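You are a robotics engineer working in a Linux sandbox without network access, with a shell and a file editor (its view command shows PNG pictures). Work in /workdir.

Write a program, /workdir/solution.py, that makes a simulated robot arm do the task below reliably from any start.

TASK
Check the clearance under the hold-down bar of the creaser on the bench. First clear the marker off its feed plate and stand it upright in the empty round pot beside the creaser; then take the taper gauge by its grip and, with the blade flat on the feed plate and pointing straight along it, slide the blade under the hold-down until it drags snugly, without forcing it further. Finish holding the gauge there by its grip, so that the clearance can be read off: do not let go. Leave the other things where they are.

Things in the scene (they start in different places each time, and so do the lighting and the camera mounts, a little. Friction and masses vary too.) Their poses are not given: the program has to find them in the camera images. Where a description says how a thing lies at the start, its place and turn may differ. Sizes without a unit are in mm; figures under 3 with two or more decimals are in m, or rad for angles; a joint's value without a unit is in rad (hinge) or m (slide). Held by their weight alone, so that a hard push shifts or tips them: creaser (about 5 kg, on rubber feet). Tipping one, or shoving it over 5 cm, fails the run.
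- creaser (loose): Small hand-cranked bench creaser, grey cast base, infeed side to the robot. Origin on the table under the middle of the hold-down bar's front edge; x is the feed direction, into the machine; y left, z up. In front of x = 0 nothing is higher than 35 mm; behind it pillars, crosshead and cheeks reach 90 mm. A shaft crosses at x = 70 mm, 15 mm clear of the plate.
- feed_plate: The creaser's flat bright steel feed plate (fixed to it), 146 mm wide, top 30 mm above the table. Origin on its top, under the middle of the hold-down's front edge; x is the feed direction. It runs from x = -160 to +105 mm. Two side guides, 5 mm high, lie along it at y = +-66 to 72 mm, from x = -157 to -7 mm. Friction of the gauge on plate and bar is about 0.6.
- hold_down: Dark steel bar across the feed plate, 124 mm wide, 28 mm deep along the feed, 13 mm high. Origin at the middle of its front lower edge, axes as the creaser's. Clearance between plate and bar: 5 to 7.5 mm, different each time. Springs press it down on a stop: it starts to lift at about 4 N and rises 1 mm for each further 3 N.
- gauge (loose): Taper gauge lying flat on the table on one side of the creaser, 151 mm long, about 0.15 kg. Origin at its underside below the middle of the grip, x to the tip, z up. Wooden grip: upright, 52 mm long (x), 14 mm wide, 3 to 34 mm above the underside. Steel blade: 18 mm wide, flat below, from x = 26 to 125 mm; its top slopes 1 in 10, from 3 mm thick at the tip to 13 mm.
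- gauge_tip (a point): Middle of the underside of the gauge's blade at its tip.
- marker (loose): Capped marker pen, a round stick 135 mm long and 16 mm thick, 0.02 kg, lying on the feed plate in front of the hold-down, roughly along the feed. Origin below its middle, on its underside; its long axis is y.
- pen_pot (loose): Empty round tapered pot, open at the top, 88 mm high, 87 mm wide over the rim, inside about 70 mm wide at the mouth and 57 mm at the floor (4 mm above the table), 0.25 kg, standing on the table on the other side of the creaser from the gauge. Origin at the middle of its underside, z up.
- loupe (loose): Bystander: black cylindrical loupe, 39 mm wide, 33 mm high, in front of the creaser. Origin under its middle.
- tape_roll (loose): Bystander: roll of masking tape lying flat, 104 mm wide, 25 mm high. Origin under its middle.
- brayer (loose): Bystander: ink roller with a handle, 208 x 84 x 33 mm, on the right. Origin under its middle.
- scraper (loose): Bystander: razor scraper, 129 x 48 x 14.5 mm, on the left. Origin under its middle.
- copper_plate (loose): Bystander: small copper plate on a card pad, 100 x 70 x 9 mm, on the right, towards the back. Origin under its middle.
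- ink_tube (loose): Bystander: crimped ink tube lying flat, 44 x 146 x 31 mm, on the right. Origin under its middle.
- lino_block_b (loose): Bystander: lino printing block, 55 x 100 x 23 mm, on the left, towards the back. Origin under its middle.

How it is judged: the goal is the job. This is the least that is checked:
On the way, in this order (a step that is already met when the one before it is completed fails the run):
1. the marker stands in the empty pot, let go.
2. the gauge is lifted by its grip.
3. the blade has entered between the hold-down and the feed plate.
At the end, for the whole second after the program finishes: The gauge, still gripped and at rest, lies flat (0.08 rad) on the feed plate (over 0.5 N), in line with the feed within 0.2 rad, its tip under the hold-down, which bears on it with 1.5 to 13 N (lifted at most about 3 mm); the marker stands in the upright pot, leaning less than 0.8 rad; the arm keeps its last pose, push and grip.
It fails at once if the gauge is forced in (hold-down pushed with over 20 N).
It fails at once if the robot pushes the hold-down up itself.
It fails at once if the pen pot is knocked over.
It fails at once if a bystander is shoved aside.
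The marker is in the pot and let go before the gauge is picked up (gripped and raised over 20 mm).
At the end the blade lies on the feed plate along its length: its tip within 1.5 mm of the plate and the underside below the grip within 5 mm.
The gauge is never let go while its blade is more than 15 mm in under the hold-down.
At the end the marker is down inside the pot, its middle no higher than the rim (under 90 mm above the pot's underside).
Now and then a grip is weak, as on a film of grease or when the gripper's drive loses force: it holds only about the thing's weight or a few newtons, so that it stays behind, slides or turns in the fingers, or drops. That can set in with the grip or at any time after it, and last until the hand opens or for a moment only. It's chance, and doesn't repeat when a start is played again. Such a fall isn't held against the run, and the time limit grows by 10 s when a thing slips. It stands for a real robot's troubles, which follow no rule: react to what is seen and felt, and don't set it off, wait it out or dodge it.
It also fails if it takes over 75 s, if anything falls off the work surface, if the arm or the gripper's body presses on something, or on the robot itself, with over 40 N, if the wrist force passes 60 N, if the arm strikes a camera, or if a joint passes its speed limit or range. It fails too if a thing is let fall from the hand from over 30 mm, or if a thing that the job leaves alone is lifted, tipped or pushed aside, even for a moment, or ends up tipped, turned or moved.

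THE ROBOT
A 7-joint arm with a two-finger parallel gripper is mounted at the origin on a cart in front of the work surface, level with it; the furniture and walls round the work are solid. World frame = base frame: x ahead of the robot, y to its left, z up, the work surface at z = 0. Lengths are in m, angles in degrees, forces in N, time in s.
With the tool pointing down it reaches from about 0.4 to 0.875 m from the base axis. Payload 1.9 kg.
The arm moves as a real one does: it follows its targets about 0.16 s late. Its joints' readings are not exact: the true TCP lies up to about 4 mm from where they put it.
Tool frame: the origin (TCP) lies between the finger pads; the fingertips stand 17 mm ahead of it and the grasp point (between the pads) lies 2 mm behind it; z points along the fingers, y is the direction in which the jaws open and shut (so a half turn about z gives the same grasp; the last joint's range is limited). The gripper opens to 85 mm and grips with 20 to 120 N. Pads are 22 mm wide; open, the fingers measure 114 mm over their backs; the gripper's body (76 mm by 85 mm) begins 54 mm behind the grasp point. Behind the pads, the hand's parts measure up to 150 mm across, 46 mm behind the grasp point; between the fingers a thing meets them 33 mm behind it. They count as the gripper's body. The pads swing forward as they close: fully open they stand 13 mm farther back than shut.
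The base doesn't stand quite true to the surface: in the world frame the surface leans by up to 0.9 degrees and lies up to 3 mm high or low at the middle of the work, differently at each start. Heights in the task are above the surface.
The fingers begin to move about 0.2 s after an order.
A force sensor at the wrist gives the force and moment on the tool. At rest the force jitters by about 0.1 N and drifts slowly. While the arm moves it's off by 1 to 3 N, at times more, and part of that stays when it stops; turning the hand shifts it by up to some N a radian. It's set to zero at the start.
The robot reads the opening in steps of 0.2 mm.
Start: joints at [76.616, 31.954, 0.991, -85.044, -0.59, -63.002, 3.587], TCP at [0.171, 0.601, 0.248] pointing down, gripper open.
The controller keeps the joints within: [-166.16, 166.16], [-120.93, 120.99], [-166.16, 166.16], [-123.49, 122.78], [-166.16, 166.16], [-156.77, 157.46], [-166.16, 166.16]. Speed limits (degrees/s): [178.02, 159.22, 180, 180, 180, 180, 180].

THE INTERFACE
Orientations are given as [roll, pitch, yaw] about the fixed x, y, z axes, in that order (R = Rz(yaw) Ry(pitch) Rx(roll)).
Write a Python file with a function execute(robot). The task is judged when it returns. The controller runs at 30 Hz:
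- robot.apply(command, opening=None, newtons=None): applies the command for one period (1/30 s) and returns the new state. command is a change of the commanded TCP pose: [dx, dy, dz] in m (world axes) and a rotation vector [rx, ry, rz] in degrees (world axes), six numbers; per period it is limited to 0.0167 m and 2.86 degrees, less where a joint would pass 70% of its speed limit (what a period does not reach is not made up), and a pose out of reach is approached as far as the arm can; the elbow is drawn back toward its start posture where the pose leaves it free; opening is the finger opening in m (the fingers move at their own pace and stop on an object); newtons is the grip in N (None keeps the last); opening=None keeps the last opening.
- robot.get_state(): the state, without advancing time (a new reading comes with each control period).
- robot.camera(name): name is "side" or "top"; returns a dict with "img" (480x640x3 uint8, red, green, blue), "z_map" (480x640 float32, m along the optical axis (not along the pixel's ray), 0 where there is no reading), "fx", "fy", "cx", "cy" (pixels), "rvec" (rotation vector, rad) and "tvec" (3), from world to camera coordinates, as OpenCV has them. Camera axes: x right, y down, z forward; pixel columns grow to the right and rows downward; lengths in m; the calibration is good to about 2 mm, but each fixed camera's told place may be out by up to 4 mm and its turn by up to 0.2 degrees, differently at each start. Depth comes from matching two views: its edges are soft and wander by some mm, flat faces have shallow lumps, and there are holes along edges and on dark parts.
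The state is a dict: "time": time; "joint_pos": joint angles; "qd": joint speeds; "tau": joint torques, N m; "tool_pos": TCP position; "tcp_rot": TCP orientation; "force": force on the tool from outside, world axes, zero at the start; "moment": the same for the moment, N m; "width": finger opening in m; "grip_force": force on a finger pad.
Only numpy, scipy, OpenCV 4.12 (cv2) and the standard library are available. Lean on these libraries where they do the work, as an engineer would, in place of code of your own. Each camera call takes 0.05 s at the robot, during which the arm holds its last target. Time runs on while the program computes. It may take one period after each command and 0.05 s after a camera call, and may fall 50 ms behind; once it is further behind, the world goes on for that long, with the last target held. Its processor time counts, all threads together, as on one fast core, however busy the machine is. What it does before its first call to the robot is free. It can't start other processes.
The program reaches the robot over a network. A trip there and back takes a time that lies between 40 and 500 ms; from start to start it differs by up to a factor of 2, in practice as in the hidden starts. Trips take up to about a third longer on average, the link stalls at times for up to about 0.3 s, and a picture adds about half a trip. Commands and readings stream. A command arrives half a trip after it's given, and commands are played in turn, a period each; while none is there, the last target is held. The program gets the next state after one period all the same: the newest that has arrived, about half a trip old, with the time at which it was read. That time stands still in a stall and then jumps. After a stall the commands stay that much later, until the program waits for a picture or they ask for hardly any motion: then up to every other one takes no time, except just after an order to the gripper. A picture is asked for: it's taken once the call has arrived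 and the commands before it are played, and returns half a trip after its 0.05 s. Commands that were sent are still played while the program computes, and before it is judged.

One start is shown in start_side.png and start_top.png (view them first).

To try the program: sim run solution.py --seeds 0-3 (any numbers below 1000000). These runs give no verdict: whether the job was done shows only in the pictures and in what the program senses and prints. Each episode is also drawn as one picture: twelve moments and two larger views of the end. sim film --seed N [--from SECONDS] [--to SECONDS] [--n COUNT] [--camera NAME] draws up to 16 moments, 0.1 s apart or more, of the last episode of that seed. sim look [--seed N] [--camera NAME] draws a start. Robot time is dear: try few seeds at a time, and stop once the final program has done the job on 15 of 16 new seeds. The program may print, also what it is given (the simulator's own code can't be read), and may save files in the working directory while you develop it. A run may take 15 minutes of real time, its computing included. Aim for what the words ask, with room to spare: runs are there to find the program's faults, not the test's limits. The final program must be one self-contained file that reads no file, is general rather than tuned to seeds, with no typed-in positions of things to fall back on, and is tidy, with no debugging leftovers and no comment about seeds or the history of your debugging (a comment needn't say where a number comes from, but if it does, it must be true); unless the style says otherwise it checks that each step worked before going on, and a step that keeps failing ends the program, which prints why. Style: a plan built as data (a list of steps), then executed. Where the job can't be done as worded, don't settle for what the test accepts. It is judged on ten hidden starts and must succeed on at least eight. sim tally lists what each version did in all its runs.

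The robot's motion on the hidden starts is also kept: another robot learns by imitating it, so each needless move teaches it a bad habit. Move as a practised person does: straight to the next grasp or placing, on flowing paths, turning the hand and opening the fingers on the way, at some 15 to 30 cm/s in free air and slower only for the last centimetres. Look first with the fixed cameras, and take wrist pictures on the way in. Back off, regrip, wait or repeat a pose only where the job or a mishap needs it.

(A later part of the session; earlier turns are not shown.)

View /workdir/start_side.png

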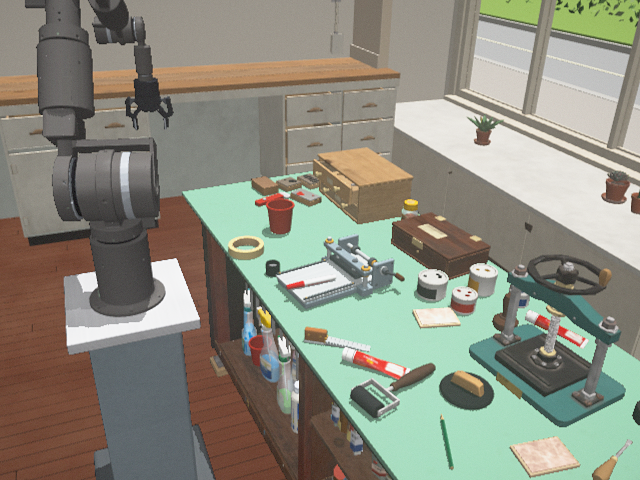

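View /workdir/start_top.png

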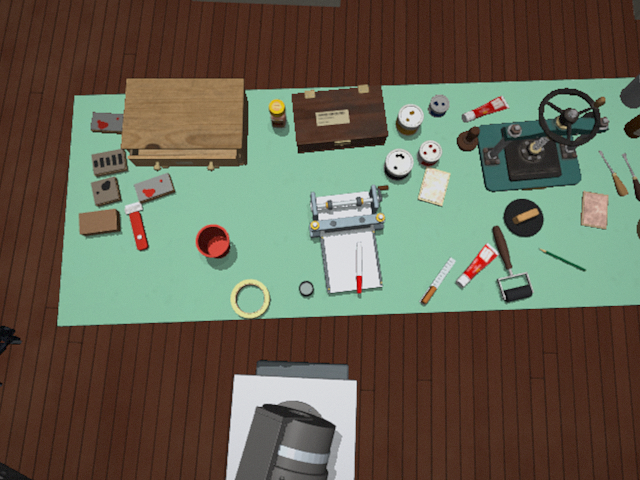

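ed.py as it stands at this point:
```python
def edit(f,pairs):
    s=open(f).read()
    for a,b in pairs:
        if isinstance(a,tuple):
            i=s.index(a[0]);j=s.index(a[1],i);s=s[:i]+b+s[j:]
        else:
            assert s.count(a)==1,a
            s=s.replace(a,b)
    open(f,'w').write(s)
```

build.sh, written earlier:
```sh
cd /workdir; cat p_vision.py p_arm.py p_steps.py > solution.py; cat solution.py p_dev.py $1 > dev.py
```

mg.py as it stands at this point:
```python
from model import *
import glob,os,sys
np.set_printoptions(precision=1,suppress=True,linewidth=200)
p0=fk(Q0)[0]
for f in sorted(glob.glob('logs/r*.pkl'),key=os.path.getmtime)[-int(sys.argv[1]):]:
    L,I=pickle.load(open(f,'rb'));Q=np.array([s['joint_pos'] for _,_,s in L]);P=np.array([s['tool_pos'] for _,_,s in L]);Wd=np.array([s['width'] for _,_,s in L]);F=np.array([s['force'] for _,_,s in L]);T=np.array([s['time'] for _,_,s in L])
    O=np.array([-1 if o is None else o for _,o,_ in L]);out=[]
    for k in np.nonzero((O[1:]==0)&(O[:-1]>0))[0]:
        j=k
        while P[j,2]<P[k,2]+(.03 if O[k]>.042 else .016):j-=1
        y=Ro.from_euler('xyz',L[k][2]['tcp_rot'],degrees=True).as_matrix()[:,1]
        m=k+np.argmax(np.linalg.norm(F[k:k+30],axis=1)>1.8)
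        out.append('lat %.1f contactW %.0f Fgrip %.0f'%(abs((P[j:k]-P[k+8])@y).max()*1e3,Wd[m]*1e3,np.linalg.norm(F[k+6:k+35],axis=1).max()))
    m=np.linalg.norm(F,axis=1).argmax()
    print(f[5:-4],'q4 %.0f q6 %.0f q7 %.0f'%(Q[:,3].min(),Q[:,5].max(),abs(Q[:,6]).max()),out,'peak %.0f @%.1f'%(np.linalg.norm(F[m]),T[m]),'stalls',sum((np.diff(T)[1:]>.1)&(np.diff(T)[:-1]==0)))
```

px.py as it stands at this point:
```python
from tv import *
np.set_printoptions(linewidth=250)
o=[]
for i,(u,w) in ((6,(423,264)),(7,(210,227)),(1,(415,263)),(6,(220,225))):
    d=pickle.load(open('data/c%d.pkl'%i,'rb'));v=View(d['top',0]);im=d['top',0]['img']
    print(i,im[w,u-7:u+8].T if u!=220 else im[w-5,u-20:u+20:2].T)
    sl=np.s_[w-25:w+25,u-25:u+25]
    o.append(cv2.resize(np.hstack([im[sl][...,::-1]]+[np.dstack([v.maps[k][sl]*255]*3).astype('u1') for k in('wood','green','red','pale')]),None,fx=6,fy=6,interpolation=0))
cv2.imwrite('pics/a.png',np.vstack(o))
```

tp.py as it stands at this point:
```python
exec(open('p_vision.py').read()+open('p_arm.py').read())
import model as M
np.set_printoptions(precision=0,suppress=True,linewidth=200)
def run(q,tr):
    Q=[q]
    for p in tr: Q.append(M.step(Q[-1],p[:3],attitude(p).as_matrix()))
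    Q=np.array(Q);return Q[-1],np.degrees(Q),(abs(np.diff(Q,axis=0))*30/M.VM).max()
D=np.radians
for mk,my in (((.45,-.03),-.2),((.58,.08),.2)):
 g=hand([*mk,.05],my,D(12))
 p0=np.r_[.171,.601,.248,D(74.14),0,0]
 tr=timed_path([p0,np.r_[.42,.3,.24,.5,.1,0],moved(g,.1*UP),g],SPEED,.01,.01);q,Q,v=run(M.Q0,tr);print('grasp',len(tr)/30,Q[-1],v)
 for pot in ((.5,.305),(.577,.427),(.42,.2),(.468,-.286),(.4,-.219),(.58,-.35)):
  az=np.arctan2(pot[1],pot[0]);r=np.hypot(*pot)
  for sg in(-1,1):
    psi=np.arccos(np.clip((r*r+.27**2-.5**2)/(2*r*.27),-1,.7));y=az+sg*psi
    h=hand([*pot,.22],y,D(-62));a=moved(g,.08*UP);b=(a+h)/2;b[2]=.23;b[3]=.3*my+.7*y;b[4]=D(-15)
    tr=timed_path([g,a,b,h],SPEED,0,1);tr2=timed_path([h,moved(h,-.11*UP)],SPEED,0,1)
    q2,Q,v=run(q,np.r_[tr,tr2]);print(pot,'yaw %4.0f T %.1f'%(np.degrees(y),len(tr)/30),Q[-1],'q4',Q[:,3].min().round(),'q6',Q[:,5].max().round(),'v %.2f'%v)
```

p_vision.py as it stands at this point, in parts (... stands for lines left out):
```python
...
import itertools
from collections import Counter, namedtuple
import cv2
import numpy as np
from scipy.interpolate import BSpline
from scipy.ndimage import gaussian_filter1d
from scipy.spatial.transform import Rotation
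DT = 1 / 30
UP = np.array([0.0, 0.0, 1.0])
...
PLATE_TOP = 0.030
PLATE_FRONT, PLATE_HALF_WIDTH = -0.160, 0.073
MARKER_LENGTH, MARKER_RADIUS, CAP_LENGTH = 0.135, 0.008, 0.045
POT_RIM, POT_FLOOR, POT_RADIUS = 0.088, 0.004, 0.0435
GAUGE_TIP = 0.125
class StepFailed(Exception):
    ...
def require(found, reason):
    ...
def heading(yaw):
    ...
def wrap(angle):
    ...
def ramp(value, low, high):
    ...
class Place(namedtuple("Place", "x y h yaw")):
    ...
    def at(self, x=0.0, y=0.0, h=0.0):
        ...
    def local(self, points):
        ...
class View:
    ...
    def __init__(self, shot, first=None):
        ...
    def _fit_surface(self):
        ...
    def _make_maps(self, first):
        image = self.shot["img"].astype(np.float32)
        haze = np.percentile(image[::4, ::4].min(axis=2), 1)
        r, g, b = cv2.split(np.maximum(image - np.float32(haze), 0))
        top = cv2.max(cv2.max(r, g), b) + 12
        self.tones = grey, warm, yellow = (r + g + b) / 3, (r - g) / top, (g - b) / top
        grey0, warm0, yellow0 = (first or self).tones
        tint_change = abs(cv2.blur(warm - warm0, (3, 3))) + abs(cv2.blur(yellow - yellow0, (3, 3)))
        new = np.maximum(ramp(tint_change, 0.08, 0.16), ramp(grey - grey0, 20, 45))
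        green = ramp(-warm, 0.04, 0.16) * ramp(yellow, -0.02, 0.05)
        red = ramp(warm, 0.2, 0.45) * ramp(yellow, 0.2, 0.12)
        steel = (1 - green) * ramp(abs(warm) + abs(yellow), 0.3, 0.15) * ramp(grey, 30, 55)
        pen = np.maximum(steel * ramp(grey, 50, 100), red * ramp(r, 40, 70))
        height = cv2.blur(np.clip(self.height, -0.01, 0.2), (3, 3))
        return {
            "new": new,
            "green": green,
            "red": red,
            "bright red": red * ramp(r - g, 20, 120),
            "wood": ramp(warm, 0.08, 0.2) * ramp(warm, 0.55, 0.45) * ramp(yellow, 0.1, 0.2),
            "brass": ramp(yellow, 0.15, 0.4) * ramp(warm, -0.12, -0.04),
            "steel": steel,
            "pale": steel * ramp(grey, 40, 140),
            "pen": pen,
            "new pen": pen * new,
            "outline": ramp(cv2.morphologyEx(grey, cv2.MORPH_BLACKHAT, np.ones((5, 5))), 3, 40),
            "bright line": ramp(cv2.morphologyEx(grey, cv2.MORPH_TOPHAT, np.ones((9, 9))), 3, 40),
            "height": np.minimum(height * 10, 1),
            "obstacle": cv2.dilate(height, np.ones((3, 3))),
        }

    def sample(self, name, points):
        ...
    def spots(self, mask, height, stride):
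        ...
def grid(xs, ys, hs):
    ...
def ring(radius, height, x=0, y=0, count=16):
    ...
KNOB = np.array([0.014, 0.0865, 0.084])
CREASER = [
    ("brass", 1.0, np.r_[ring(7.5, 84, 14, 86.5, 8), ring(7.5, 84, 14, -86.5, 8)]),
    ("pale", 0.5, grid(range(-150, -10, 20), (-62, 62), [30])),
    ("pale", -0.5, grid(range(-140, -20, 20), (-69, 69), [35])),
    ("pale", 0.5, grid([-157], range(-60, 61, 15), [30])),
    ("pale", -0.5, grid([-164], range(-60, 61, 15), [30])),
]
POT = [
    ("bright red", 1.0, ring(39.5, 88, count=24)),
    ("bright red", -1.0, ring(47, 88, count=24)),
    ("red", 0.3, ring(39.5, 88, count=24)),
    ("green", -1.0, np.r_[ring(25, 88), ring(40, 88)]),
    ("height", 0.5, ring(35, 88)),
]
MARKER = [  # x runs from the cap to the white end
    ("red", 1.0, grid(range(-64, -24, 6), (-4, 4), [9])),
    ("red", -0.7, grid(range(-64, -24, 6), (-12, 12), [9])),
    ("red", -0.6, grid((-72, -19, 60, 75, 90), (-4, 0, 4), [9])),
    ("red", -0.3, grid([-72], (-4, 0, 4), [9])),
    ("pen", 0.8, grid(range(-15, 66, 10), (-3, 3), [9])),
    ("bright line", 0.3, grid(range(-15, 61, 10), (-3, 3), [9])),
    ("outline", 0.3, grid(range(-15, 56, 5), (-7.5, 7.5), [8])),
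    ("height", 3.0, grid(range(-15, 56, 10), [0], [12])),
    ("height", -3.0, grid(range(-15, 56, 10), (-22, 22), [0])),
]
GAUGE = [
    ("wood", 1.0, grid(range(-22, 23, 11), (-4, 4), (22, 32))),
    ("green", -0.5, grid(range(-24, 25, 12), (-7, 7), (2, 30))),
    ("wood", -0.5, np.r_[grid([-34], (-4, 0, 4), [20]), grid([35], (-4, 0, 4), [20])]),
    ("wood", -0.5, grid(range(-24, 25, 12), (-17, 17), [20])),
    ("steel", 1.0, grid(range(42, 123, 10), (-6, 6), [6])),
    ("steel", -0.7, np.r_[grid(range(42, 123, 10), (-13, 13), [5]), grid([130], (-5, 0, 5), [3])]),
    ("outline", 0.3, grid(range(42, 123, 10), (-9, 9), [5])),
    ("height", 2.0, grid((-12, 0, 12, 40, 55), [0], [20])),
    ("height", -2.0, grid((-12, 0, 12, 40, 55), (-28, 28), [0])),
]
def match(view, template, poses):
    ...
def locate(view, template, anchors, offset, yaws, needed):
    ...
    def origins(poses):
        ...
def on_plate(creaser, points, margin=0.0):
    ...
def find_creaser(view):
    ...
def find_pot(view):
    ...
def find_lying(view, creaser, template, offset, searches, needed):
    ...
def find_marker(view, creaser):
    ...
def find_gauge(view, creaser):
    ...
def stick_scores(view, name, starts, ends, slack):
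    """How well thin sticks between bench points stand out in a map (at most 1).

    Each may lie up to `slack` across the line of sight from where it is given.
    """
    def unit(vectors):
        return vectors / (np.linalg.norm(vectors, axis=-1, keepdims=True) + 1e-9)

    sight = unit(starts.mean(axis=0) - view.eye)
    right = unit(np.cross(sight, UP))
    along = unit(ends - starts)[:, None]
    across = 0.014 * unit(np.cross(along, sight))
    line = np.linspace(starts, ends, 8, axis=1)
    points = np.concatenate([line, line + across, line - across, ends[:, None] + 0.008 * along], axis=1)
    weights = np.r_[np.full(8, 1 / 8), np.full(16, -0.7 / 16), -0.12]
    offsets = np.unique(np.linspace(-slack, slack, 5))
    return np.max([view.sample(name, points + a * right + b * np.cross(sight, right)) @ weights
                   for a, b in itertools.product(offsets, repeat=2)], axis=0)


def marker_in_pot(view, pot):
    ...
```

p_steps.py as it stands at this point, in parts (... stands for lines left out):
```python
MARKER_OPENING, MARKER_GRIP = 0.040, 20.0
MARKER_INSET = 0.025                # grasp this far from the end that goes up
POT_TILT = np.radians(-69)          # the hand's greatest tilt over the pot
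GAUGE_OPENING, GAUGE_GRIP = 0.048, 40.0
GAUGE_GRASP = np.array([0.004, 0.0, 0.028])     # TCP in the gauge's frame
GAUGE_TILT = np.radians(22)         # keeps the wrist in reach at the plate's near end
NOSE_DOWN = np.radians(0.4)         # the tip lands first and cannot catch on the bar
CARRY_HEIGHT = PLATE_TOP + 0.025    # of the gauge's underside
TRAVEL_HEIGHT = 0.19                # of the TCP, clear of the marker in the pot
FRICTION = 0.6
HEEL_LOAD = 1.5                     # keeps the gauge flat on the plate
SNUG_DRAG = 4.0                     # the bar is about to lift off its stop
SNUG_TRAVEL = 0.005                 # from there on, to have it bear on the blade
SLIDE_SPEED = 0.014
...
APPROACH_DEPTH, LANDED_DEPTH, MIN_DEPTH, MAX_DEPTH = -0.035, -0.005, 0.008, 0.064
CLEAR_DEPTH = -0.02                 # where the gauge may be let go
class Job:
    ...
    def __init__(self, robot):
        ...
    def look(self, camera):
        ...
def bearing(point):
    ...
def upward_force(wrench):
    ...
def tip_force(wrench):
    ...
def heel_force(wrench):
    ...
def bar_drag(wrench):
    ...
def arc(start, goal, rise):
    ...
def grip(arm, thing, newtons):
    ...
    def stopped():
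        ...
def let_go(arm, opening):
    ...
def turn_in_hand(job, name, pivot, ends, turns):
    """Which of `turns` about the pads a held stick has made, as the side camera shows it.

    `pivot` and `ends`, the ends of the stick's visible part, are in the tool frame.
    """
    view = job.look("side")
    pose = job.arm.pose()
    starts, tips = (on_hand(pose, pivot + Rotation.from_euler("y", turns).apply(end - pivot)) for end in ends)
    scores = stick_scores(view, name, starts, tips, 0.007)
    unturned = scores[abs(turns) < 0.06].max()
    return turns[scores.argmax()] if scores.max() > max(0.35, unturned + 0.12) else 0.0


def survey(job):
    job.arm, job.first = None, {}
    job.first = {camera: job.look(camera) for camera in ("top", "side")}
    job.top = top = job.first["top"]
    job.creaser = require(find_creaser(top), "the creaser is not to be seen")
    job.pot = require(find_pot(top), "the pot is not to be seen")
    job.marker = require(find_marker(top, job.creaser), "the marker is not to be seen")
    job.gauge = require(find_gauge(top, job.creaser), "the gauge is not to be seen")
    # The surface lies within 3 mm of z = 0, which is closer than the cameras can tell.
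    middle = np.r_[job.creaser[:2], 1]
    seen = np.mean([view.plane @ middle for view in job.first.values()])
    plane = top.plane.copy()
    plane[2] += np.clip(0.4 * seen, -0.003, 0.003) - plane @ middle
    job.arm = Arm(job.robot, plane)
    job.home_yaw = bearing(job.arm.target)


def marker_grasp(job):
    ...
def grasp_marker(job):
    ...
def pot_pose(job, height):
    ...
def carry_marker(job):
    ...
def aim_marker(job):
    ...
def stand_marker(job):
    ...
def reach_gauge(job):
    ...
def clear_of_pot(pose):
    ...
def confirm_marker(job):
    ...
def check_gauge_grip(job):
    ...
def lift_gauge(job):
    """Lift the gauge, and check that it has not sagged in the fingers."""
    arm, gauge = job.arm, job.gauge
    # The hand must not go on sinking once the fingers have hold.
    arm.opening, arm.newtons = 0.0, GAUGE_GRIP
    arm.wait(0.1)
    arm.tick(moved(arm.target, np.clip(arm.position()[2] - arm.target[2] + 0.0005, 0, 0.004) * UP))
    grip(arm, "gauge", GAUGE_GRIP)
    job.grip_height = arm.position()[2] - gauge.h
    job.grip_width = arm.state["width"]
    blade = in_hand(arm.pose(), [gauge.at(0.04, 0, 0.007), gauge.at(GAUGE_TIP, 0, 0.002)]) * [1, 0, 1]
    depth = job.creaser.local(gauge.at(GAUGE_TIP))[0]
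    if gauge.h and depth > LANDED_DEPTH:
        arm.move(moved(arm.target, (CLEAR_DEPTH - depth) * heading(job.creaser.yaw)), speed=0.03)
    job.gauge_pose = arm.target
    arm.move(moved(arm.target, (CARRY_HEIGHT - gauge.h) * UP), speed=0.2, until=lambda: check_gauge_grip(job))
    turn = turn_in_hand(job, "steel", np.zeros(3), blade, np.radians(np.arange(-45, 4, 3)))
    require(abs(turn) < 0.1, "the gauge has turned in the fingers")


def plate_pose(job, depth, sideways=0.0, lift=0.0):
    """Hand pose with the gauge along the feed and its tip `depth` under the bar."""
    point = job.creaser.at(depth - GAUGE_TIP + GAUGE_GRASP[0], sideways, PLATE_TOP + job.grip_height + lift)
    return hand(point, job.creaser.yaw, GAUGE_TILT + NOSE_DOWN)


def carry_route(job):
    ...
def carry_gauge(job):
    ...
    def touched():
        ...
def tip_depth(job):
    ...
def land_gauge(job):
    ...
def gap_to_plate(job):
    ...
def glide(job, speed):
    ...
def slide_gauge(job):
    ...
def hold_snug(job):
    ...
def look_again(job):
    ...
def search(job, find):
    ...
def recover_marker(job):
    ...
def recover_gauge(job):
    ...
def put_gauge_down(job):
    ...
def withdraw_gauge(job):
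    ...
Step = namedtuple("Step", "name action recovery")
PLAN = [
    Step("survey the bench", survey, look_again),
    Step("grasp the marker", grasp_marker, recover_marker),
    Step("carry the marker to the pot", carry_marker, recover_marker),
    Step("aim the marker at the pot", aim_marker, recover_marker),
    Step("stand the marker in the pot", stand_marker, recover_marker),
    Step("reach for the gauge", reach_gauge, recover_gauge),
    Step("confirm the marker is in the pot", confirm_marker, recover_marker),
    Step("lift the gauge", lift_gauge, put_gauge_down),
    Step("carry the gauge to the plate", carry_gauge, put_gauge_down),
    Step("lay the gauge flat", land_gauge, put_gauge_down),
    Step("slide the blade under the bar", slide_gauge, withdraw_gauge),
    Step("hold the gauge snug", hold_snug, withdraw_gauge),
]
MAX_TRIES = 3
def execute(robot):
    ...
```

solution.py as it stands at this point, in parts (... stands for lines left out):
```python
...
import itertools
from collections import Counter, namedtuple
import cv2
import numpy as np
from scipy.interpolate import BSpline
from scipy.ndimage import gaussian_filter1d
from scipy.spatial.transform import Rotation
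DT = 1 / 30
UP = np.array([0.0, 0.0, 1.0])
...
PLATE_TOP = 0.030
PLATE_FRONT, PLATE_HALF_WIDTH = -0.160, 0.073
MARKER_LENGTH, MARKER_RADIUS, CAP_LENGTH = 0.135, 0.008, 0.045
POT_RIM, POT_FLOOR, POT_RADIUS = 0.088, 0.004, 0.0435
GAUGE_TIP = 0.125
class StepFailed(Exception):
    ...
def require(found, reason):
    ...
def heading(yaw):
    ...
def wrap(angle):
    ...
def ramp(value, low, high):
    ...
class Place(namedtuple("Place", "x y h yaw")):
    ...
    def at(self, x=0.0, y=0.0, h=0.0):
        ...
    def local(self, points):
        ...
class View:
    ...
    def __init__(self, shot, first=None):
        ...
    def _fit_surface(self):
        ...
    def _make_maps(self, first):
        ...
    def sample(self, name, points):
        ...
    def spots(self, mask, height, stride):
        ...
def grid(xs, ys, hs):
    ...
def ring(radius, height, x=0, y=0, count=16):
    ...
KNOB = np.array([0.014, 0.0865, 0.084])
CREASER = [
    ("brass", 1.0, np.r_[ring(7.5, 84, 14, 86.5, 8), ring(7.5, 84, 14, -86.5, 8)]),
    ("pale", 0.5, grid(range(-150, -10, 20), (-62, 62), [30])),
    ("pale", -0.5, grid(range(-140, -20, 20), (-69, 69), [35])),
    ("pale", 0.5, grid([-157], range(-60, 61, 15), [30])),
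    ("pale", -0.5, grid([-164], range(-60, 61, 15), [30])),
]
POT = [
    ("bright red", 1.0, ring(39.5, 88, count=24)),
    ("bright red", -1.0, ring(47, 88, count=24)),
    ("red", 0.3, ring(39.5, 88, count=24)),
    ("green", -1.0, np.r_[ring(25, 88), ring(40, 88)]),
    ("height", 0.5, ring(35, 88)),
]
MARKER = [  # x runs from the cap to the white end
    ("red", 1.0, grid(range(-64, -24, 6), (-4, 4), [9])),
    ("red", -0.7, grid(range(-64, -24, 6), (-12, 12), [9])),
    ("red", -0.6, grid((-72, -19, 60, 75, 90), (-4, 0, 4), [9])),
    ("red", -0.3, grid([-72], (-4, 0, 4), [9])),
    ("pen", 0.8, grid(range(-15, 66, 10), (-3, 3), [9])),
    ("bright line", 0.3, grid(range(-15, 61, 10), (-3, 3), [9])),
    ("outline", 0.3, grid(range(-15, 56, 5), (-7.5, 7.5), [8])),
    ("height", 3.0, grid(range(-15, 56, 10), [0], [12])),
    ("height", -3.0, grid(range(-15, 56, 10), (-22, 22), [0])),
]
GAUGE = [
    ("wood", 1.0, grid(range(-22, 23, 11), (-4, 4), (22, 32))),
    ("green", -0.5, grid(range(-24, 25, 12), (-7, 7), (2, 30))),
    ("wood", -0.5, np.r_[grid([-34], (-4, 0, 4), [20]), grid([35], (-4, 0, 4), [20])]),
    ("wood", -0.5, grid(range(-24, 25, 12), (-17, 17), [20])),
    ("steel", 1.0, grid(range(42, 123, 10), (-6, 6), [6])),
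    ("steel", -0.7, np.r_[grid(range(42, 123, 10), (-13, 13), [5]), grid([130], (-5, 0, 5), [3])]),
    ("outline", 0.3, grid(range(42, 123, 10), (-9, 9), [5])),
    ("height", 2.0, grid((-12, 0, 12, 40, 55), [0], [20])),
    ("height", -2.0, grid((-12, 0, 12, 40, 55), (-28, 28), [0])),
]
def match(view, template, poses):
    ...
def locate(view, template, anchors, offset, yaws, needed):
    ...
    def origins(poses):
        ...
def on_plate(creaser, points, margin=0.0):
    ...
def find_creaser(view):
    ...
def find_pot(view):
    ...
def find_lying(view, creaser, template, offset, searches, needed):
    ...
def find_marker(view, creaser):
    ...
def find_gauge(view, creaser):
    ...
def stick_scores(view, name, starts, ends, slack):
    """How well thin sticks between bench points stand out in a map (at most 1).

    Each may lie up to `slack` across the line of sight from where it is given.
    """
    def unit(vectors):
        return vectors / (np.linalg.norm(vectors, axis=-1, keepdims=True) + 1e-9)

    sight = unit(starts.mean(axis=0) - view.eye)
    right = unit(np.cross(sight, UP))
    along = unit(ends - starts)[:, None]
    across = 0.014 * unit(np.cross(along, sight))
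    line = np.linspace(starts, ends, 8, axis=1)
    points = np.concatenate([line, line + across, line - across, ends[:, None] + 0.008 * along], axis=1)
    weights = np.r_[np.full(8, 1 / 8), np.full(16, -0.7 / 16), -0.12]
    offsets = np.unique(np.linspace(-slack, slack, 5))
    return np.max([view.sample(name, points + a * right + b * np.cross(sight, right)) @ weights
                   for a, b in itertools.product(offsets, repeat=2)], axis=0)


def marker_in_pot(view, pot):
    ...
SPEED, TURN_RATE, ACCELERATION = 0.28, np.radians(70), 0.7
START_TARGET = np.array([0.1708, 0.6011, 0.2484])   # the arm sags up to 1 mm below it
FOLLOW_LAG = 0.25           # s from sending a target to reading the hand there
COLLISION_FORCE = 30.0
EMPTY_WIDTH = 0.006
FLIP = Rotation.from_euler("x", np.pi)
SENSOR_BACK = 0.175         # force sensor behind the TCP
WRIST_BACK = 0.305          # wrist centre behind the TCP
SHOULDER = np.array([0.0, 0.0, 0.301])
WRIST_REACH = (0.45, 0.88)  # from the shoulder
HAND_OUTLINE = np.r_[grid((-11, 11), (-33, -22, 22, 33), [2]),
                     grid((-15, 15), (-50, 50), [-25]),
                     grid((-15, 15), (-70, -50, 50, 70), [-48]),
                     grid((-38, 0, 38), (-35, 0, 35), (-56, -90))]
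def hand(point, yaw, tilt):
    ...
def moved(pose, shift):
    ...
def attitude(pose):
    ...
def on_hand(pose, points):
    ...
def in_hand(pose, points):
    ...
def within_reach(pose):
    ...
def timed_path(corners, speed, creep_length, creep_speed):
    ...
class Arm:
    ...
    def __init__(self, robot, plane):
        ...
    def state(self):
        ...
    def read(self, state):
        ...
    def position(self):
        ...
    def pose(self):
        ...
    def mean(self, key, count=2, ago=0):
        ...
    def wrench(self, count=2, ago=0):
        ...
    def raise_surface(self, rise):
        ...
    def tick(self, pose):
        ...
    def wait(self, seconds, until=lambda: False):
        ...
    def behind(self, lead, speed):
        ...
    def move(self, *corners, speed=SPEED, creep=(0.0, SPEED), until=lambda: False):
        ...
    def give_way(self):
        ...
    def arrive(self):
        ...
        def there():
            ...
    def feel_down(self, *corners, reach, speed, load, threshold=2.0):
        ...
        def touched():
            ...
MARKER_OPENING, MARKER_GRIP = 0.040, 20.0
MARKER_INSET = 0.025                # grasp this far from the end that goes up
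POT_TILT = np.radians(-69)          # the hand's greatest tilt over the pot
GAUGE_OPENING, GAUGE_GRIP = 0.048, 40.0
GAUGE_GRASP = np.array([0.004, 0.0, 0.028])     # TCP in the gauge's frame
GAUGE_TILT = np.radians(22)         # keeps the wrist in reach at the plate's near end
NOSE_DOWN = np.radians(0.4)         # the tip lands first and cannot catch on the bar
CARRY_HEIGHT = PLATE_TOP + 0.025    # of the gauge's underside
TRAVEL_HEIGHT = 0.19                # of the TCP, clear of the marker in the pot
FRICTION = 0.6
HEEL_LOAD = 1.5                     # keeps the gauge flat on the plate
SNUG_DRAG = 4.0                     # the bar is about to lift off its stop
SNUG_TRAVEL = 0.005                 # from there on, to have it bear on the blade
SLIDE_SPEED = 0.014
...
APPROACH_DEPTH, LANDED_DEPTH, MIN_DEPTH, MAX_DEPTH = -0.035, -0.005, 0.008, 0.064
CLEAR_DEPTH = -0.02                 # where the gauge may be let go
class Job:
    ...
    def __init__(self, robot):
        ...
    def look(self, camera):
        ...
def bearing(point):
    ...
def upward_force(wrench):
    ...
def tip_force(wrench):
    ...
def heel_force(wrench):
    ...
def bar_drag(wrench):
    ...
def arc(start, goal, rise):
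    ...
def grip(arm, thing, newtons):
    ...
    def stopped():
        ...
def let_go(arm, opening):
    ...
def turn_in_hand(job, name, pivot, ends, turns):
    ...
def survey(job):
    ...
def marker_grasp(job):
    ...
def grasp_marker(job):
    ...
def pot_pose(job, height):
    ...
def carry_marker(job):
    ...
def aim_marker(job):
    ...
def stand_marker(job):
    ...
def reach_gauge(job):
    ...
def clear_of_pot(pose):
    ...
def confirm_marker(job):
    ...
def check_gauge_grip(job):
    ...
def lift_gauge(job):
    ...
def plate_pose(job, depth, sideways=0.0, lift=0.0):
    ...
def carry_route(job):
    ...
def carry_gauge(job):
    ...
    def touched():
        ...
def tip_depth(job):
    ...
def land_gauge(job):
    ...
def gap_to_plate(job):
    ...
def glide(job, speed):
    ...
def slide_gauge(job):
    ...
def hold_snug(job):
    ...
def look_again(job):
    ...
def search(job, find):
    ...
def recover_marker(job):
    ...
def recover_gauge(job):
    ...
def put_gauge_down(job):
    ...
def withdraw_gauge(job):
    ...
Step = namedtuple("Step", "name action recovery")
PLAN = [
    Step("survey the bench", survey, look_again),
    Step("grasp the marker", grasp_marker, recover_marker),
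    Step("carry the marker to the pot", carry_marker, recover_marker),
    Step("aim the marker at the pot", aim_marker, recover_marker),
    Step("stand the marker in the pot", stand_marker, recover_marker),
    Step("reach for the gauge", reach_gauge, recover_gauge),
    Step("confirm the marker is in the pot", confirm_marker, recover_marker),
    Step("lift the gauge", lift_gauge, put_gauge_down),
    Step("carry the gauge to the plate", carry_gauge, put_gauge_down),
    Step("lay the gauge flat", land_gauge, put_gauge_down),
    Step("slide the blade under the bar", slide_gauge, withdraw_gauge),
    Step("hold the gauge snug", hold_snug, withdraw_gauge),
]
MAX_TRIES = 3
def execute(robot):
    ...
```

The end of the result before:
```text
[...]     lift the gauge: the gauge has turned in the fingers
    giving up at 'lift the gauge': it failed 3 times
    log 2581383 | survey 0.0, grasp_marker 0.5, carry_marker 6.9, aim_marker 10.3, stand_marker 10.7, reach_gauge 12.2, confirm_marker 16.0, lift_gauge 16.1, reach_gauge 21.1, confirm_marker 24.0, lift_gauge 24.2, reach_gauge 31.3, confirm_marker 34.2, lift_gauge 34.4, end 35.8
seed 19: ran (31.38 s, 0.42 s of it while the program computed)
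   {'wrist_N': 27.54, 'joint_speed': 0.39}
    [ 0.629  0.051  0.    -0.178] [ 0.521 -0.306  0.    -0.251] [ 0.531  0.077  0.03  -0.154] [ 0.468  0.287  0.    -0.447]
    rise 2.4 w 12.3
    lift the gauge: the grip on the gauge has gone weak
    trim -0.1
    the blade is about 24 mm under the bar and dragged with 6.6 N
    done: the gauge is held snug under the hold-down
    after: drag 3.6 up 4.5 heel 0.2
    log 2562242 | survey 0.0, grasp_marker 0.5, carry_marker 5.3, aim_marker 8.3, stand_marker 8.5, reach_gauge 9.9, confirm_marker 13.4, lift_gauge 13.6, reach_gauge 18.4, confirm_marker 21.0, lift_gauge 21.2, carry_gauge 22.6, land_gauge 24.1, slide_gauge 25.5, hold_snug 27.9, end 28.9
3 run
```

```bash
cd /workdir; cat > t7.py <<'E'
exec(open('solution.py').read());import pickle,sys,glob,os
np.set_printoptions(precision=2,suppress=True,linewidth=250)
o=[]
for f in sorted(glob.glob('logs/r*.pkl'),key=os.path.getmtime)[-int(sys.argv[1]):]:
    L,I=pickle.load(open(f,'rb'));F={n:View(c) for n,c,s in I[:2]}
    for n,c,s in I[2:]:
        if n!='side' or s['tool_pos'][2]>.12: continue
        v=View(c,F[n]);q=v.rot@(s['tool_pos']+[.05,0,-.02])+c['tvec'];u,w=int(q[0]/q[2]*c['fx']+c['cx']),int(q[1]/q[2]*c['fy']+c['cy']);sl=np.s_[w-25:w+30,u-40:u+40]
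        im=cv2.resize(np.hstack([c['img'][sl][...,::-1]]+[np.dstack([m[sl]*255]*3).astype('u1') for m in(v.maps['steel'],v.maps['steel']*v.maps['new'])]),None,fx=2.7,fy=2.7,interpolation=0);cv2.putText(im,'%s %.0f'%(f[6:-4],s['time']),(2,12),0,.45,(0,255,255));o.append(im)
while len(o)%3:o.append(o[0]*0)
cv2.imwrite('pics/a.png',np.vstack([np.hstack(o[i:i+3]) for i in range(0,len(o),3)]))
E
python3 t7.py 22
```

View /workdir/pics/a.png

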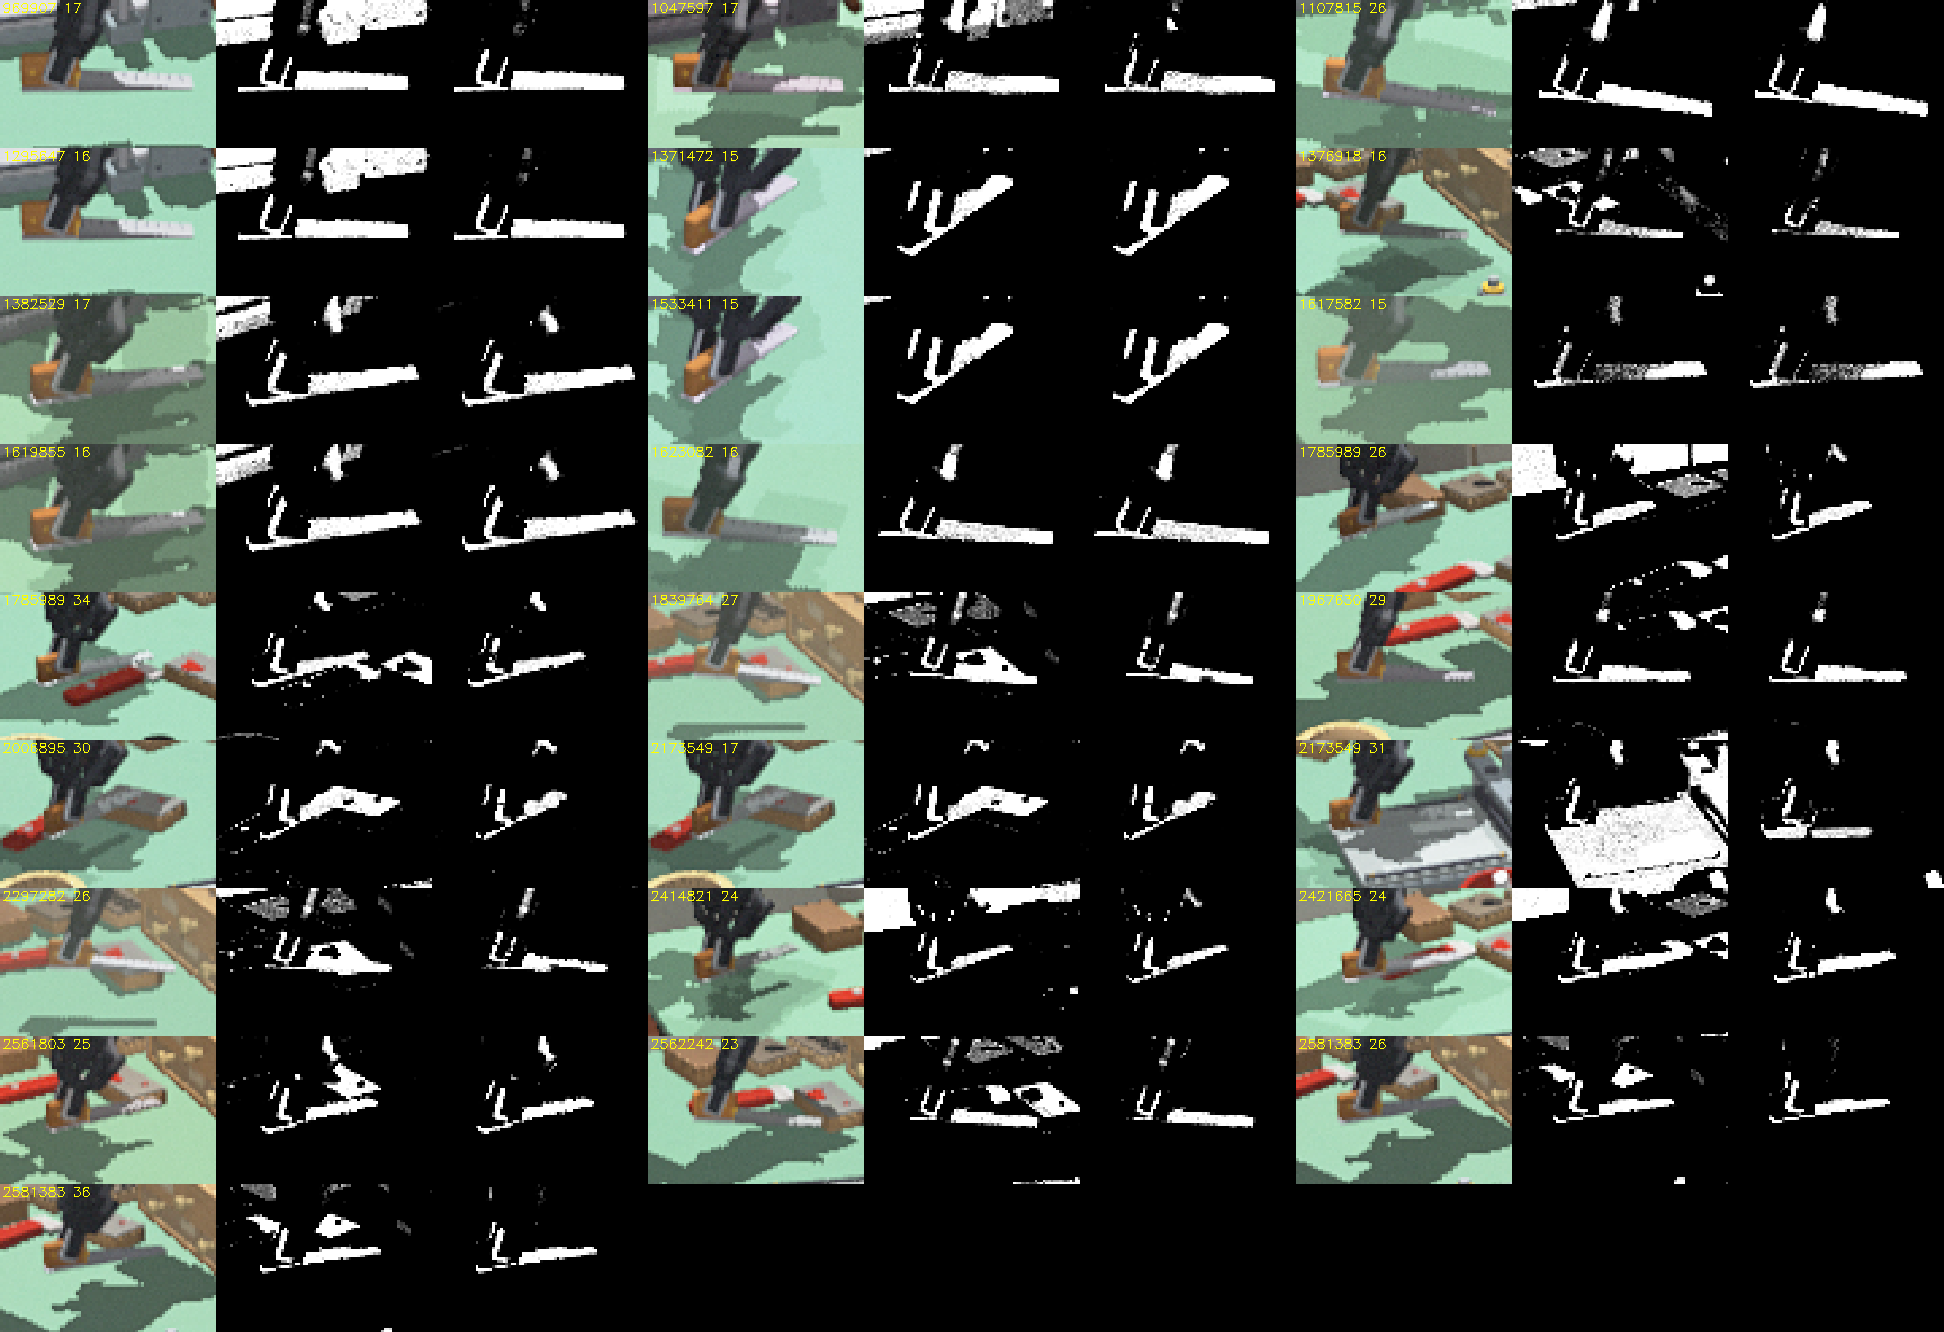

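```bash
cd /workdir; cat > t8.py <<'E'
src=open('solution.py').read().replace("np.linspace(-slack, slack, 5)","np.linspace(-slack, slack, 1+2*int(slack/.003))");exec(src);import pickle,sys,glob,os
np.set_printoptions(precision=2,suppress=True,linewidth=250)
for f in sorted(glob.glob('logs/r*.pkl'),key=os.path.getmtime)[-int(sys.argv[1]):]:
    L,I=pickle.load(open(f,'rb'));F={n:View(c) for n,c,s in I[:2]};cr=find_creaser(F['top'])
    for n,c,s in I[2:]:
        if n!='side': continue
        v=View(c,F[n]);v.maps['ns']=v.maps['steel']*v.maps['new'];R=Rotation.from_euler('xyz',s['tcp_rot'],degrees=True);P=s['tool_pos'].copy();P[2]-=F['top'].plane[:2]@(P[:2]-[.55,0])
        G=P[2]<.12
        if G:
            A=attitude(hand([0,0,0],0,GAUGE_TILT)).inv();piv=np.zeros(3);ends=A.apply([[.036,0,-.023],[.121,0,-.028]]);T=np.radians(np.arange(-45,10,3));nm='ns'
        else:
            A=attitude(hand([0,0,0],0,np.radians(10))).inv();piv=A.apply([-.002,0,-.012]);ends=A.apply([[-.024,0,-.012],[-.112,0,-.012]]);T=np.radians(np.arange(-90,103,3));nm='new pen'
        a,b=(P+R.apply(piv+Rotation.from_euler('y',T).apply(e-piv)) for e in ends);out=[]
        for sl in(.007,.012,.018):
            sc=stick_scores(v,nm,a,b,sl);out.append('%4.0f %.2f/%.2f'%(np.degrees(T[sc.argmax()]),sc.max(),sc[abs(T)<.06].max()))
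        print('G' if G else 'M',f[6:-4],'%.0f'%s['time'],' | '.join(out),' qd',abs(s['qd']).max().round(1),'side plane',(F['side'].plane@[*P[:2],1]*1e3).round(1))
E
python3 t8.py 24 | sort
```

```text
G 1047597 17    0 1.00/1.00 |   -6 0.99/0.99 |    0 0.99/0.99  qd 3.0 side plane 1.1
G 1107815 26   -6 1.00/1.00 |   -6 1.00/1.00 |   -6 1.00/1.00  qd 3.3 side plane 3.5
G 1295647 16   -6 1.00/1.00 |   -6 1.00/1.00 |   -6 1.00/1.00  qd 3.4 side plane -2.1
G 1371472 15    0 0.95/0.95 |   -6 0.98/0.97 |   -6 1.00/0.96  qd 4.0 side plane -1.4
G 1376918 16   -3 0.84/0.84 |    0 0.91/0.91 |    0 0.90/0.90  qd 3.2 side plane 5.4
G 1382529 17    0 1.00/1.00 |    3 1.00/1.00 |    0 1.00/1.00  qd 3.0 side plane -0.5
G 1533411 15   -3 0.95/0.95 |   -3 0.99/0.99 |   -6 0.99/0.96  qd 4.0 side plane -1.4
G 1617582 15   -3 0.75/0.75 |   -6 0.76/0.75 |   -3 0.75/0.75  qd 3.4 side plane 6.3
G 1619855 16    0 1.00/1.00 |   -3 1.00/1.00 |    3 1.00/1.00  qd 2.6 side plane -0.3
G 1623082 16   -3 0.95/0.95 |   -3 0.97/0.97 |   -3 0.96/0.96  qd 3.1 side plane 4.5
G 1785989 26   -3 0.96/0.96 |   -3 0.95/0.95 |   -3 0.96/0.96  qd 3.5 side plane -0.4
G 1785989 34   -3 0.94/0.94 |    0 0.97/0.97 |    0 0.97/0.97  qd 3.8 side plane -0.1
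G 1839764 27   -6 1.00/1.00 |   -6 1.00/0.99 |   -6 1.00/0.99  qd 3.3 side plane 5.6
G 1967630 29   -3 1.00/1.00 |   -3 1.00/1.00 |    0 1.00/1.00  qd 3.9 side plane 2.3
G 2006895 30   -6 0.72/0.72 |    0 0.73/0.73 |    3 0.80/0.80  qd 3.8 side plane 10.6
G 2173549 17   -6 0.75/0.73 |   -3 0.74/0.74 |    3 0.80/0.80  qd 3.7 side plane 10.2
G 2173549 31  -18 0.40/0.04 |  -18 0.53/0.07 |   -6 0.62/0.26  qd 2.7 side plane 8.7
G 2297282 26   -3 0.99/0.99 |   -3 0.99/0.99 |   -3 0.99/0.99  qd 2.9 side plane 6.3
G 2414821 24   -3 0.95/0.95 |    0 0.98/0.98 |    0 0.97/0.97  qd 3.1 side plane 1.9
G 2421665 24    0 1.00/1.00 |   -3 1.00/1.00 |    0 1.00/1.00  qd 3.4 side plane 1.9
G 2561803 25   -3 0.99/0.99 |   -6 0.98/0.98 |   -3 1.00/1.00  qd 2.9 side plane 4.6
G 2562242 23    0 1.00/1.00 |   -3 1.00/1.00 |    0 1.00/1.00  qd 3.0 side plane 2.8
G 2581383 26   -6 0.98/0.61 |   -3 1.00/1.00 |    0 1.00/1.00  qd 3.3 side plane 18.1
G 2581383 36   -6 0.97/0.70 |   -3 0.99/0.99 |   -3 1.00/1.00  qd 3.2 side plane 18.1
G 697942 17   -3 0.99/0.99 |    0 0.99/0.99 |   -3 0.99/0.99  qd 3.4 side plane -7.6
G 946638 16   -3 1.00/1.00 |   -3 1.00/1.00 |   -3 1.00/1.00  qd 4.4 side plane 3.5
G 969907 17    0 1.00/1.00 |   -6 1.00/1.00 |   -9 1.00/1.00  qd 3.5 side plane -2.4
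M 1047597 10    0 0.95/0.95 |   -3 0.96/0.96 |    3 0.95/0.95  qd 6.6 side plane 10.7
M 1107815 19    3 0.98/0.98 |    0 0.99/0.99 |    3 0.97/0.97  qd 7.7 side plane 5.0
M 1295647 9   -6 0.96/0.96 |   -6 0.98/0.95 |   -3 0.96/0.96  qd 9.1 side plane 9.2
M 1371472 9   -3 1.00/1.00 |    0 1.00/1.00 |   -3 1.00/1.00  qd 6.4 side plane 2.8
M 1376918 9   -6 0.80/0.79 |   -6 0.81/0.77 |   -6 0.80/0.79  qd 7.8 side plane -1.2
M 1382529 9   -6 0.87/0.86 |    6 0.89/0.88 |   -6 0.87/0.86  qd 6.0 side plane -0.0
M 1533411 9   -3 1.00/1.00 |   -3 1.00/1.00 |   -3 1.00/1.00  qd 6.9 side plane 2.8
M 1617582 9    0 0.98/0.98 |    0 0.97/0.97 |    0 0.97/0.97  qd 5.4 side plane 10.5
M 1619855 9    0 0.87/0.87 |   -3 0.86/0.86 |    0 0.87/0.87  qd 6.0 side plane -1.7
M 1623082 9   -9 0.93/0.90 |    3 0.97/0.97 |   -6 0.99/0.98  qd 5.8 side plane 4.2
M 1785989 18   -3 0.84/0.84 |    3 0.88/0.88 |   -9 0.86/0.86  qd 6.8 side plane 2.1
M 1839764 20   -9 0.96/0.88 |   -9 0.96/0.92 |   -9 0.96/0.91  qd 13.6 side plane 5.7
M 1967630 22  -12 0.78/0.71 |  -18 0.81/0.73 |  -15 0.82/0.72  qd 9.3 side plane 6.7
M 1967630 23    9 0.83/0.76 |    9 0.83/0.80 |  -18 0.85/0.80  qd 5.6 side plane 6.6
M 2006895 10  -78 0.44/0.01 |  -81 0.43/0.09 |  -78 0.45/0.18  qd 7.7 side plane 7.8
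M 2006895 22   -3 0.96/0.96 |    0 0.97/0.97 |    3 0.97/0.97  qd 1.4 side plane 7.8
M 2173549 10    6 0.98/0.94 |    6 0.98/0.95 |    6 0.98/0.94  qd 5.9 side plane 7.2
M 2297282 9   -3 0.98/0.98 |   -9 1.00/0.98 |   -3 0.97/0.97  qd 6.9 side plane 5.2
M 2414821 9    3 1.00/1.00 |   -6 0.99/0.99 |    0 0.99/0.99  qd 6.7 side plane 7.1
M 2421665 9    0 0.99/0.99 |    0 0.99/0.99 |    0 0.99/0.99  qd 6.6 side plane -6.8
M 2561803 9    6 0.99/0.98 |    6 0.99/0.99 |    6 0.99/0.97  qd 5.9 side plane -0.6
M 2562242 8    9 0.98/0.95 |    6 0.99/0.98 |   -6 0.98/0.96  qd 6.6 side plane -4.5
M 2581383 11    6 0.96/0.89 |    3 0.99/0.99 |    0 1.00/1.00  qd 7.0 side plane 14.3
M 697942 10    3 0.97/0.97 |    6 0.97/0.96 |    3 0.97/0.97  qd 6.7 side plane -4.6
M 946638 10    0 0.99/0.99 |   -3 0.99/0.99 |    0 1.00/1.00  qd 8.6 side plane 2.8
M 969907 10    6 0.94/0.93 |    0 0.94/0.94 |    6 0.94/0.93  qd 11.8 side plane 11.0
```

```bash
cd /workdir; python3 - <<'E'
from ed import edit
edit('p_vision.py',[
('''    across = 0.014 * unit(np.cross(along, sight))
    line = np.linspace(starts, ends, 8, axis=1)
    points = np.concatenate([line, line + across, line - across, ends[:, None] + 0.008 * along], axis=1)
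    weights = np.r_[np.full(8, 1 / 8), np.full(16, -0.7 / 16), -0.12]
    offsets = np.unique(np.linspace(-slack, slack, 5))
''','''    across = unit(np.cross(along, sight))
    line = np.linspace(starts, ends, 8, axis=1)
    points = np.concatenate([line + side * across for side in (-0.004, 0.004, -0.012, 0.012)], axis=1)
    weights = np.repeat([1, 1, -0.7, -0.7], 8) / 16
    offsets = np.arange(-slack, slack + 0.001, 0.002)
'''),
('''            "new pen": pen * new,
''','''            "new pen": pen * new,
            "new steel": steel * new,
'''),
])
edit('p_steps.py',[
("stick_scores(view, name, starts, tips, 0.007)","stick_scores(view, name, starts, tips, 0.01)"),
("    job.home_yaw =","    # The side camera's depth is too slanted to measure the surface by.\n    job.first[\"side\"].plane = job.arm.plane\n    job.home_yaw ="),
(("    turn = turn_in_hand(job, \"steel\"","def plate_pose"),'''    if not gauge.h:
        turn = turn_in_hand(job, "new steel", np.zeros(3), blade, np.radians(np.arange(-45, 4, 3)))
        require(abs(turn) < 0.17, "the gauge has turned in the fingers")


'''),
])
E
sh build.sh
python3 - <<'E'
s=open('/workdir/t8.py').read()
s=s.replace('''.replace("np.linspace(-slack, slack, 5)","np.linspace(-slack, slack, 1+2*int(slack/.003))")''','').replace("cr=find_creaser(F['top'])","""cr=find_creaser(F['top']);k=[i for i,(_,o,_) in enumerate(L) if o==0][0];s0=min((s for _,_,s in L[:k]),key=lambda s:s['tool_pos'][2]);p=s0['tool_pos'];h=p[2]-.0457;X=np.r_[p[:2],1];print('H %.1f %.1f %.1f'%(h*1e3,F['top'].plane@X*1e3,F['side'].plane@X*1e3));pl=F['top'].plane.copy();pl[2]+=h-pl@X;F['side'].plane=pl""").replace("P[2]-=F['top'].plane[:2]@(P[:2]-[.55,0])","P[2]-=pl@[*P[:2],1]").replace("(.007,.012,.018)","(.006,.01)")
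open('/workdir/t8.py','w').write(s)
E
python3 t8.py 24 | sort | cut -c1-60 > o.txt; grep -v ^H o.txt; grep ^H o.txt | python3 -c "
import sys,numpy as np
A=np.array([l.split()[1:] for l in sys.stdin],float);print(A.mean(0),A.std(0))
for c in([1],[2],[1,2]):
    B=np.c_[A[:,c],np.ones(len(A))];w=np.linalg.lstsq(B,A[:,0],rcond=None)[0];r=A[:,0]-B@w;print(c,w,r.std(),abs(r).max())"
```

```text
G 1047597 17   -3 0.96/0.96 |   -3 0.97/0.97  qd 3.0 side pl
G 1107815 26   -6 0.98/0.96 |   -6 0.98/0.97  qd 3.3 side pl
G 1295647 16    0 0.99/0.99 |    0 0.99/0.99  qd 3.4 side pl
G 1371472 15    0 0.90/0.90 |    0 0.90/0.90  qd 4.0 side pl
G 1376918 16   -6 0.58/0.55 |   -6 0.60/0.57  qd 3.2 side pl
G 1382529 17    0 0.99/0.99 |    0 0.99/0.99  qd 3.0 side pl
G 1533411 15    0 0.89/0.89 |    0 0.89/0.89  qd 4.0 side pl
G 1617582 15    3 0.71/0.71 |    3 0.71/0.71  qd 3.4 side pl
G 1619855 16    0 0.99/0.99 |    0 0.99/0.99  qd 2.6 side pl
G 1623082 16   -3 0.83/0.83 |    0 0.88/0.88  qd 3.1 side pl
G 1785989 26   -3 0.91/0.91 |   -3 0.94/0.94  qd 3.5 side pl
G 1785989 34   -6 0.77/0.75 |   -3 0.86/0.86  qd 3.8 side pl
G 1839764 27   -6 0.87/0.86 |   -6 0.87/0.86  qd 3.3 side pl
G 1967630 29   -3 0.93/0.93 |   -3 0.93/0.93  qd 3.9 side pl
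G 2006895 30    0 0.72/0.72 |    0 0.72/0.72  qd 3.8 side pl
G 2173549 17    0 0.73/0.73 |    0 0.73/0.73  qd 3.7 side pl
G 2173549 31  -15 0.38/0.02 |   -9 0.42/0.28  qd 2.7 side pl
G 2297282 26    0 0.70/0.70 |    0 0.73/0.73  qd 2.9 side pl
G 2414821 24    0 0.73/0.73 |    3 0.75/0.75  qd 3.1 side pl
G 2421665 24    0 0.91/0.91 |    0 0.97/0.97  qd 3.4 side pl
G 2561803 25   -3 0.91/0.91 |    0 0.91/0.91  qd 2.9 side pl
G 2562242 23    0 0.90/0.90 |    0 0.90/0.90  qd 3.0 side pl
G 2581383 26    0 0.78/0.78 |    0 0.79/0.79  qd 3.3 side pl
G 2581383 36    0 0.78/0.78 |   -3 0.82/0.82  qd 3.2 side pl
G 697942 17   -3 0.96/0.96 |   -3 0.96/0.96  qd 3.4 side pla
G 946638 16   -3 0.90/0.90 |    0 0.91/0.91  qd 4.4 side pla
G 969907 17   -3 1.00/1.00 |   -3 1.00/1.00  qd 3.5 side pla
M 1047597 10   -3 0.82/0.82 |   -3 0.82/0.82  qd 6.6 side pl
M 1107815 19    0 0.84/0.84 |   -3 0.84/0.84  qd 7.7 side pl
M 1295647 9   -3 0.87/0.87 |   -3 0.87/0.87  qd 9.1 side pla
M 1371472 9    0 0.85/0.85 |   -3 0.86/0.86  qd 6.4 side pla
M 1376918 9   -6 0.75/0.75 |   -6 0.76/0.75  qd 7.8 side pla
M 1382529 9   -3 0.79/0.79 |   -3 0.79/0.79  qd 6.0 side pla
M 1533411 9   -3 0.85/0.85 |   -3 0.86/0.86  qd 6.9 side pla
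M 1617582 9   -3 0.85/0.85 |   -3 0.85/0.85  qd 5.4 side pla
M 1619855 9    0 0.78/0.78 |    0 0.78/0.78  qd 6.0 side pla
M 1623082 9    0 0.88/0.88 |    0 0.88/0.88  qd 5.8 side pla
M 1785989 18    0 0.70/0.70 |    0 0.73/0.73  qd 6.8 side pl
M 1839764 20   -6 0.80/0.75 |   -3 0.81/0.81  qd 13.6 side p
M 1967630 22   -6 0.62/0.61 |   -9 0.65/0.61  qd 9.3 side pl
M 1967630 23    6 0.80/0.79 |    6 0.80/0.79  qd 5.6 side pl
M 2006895 10  -75 0.31/0.12 |  -75 0.31/0.19  qd 7.7 side pl
M 2006895 22    0 0.86/0.86 |   -6 0.89/0.89  qd 1.4 side pl
M 2173549 10    0 0.98/0.98 |    0 0.98/0.98  qd 5.9 side pl
M 2297282 9   -3 0.98/0.98 |    0 1.00/1.00  qd 6.9 side pla
M 2414821 9   -3 0.98/0.98 |   -3 0.98/0.98  qd 6.7 side pla
M 2421665 9   -3 0.97/0.97 |   -3 0.97/0.97  qd 6.6 side pla
M 2561803 9   -3 0.98/0.98 |   -3 0.98/0.98  qd 5.9 side pla
M 2562242 8    3 0.99/0.99 |    3 0.99/0.99  qd 6.6 side pla
M 2581383 11   -3 0.97/0.97 |    0 0.98/0.98  qd 7.0 side pl
M 697942 10    0 0.90/0.90 |    0 0.90/0.90  qd 6.7 side pla
M 946638 10   -3 1.00/1.00 |   -3 1.00/1.00  qd 8.6 side pla
M 969907 10    0 0.84/0.84 |    0 0.84/0.84  qd 11.8 side pl
[-0.26666667 -0.69583333  3.7125    ] [1.64890536 5.61853177 4.13020505]
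[1] [ 0.15678726 -0.15756886] 1.3938719649271367 2.6818204366579756
[2] [ 0.07774674 -0.55530143] 1.6173364767691696 2.8931040378597053
[1, 2] [ 0.16370399  0.09892767 -0.52002493] 1.3332075030640986 2.560610272363059
```

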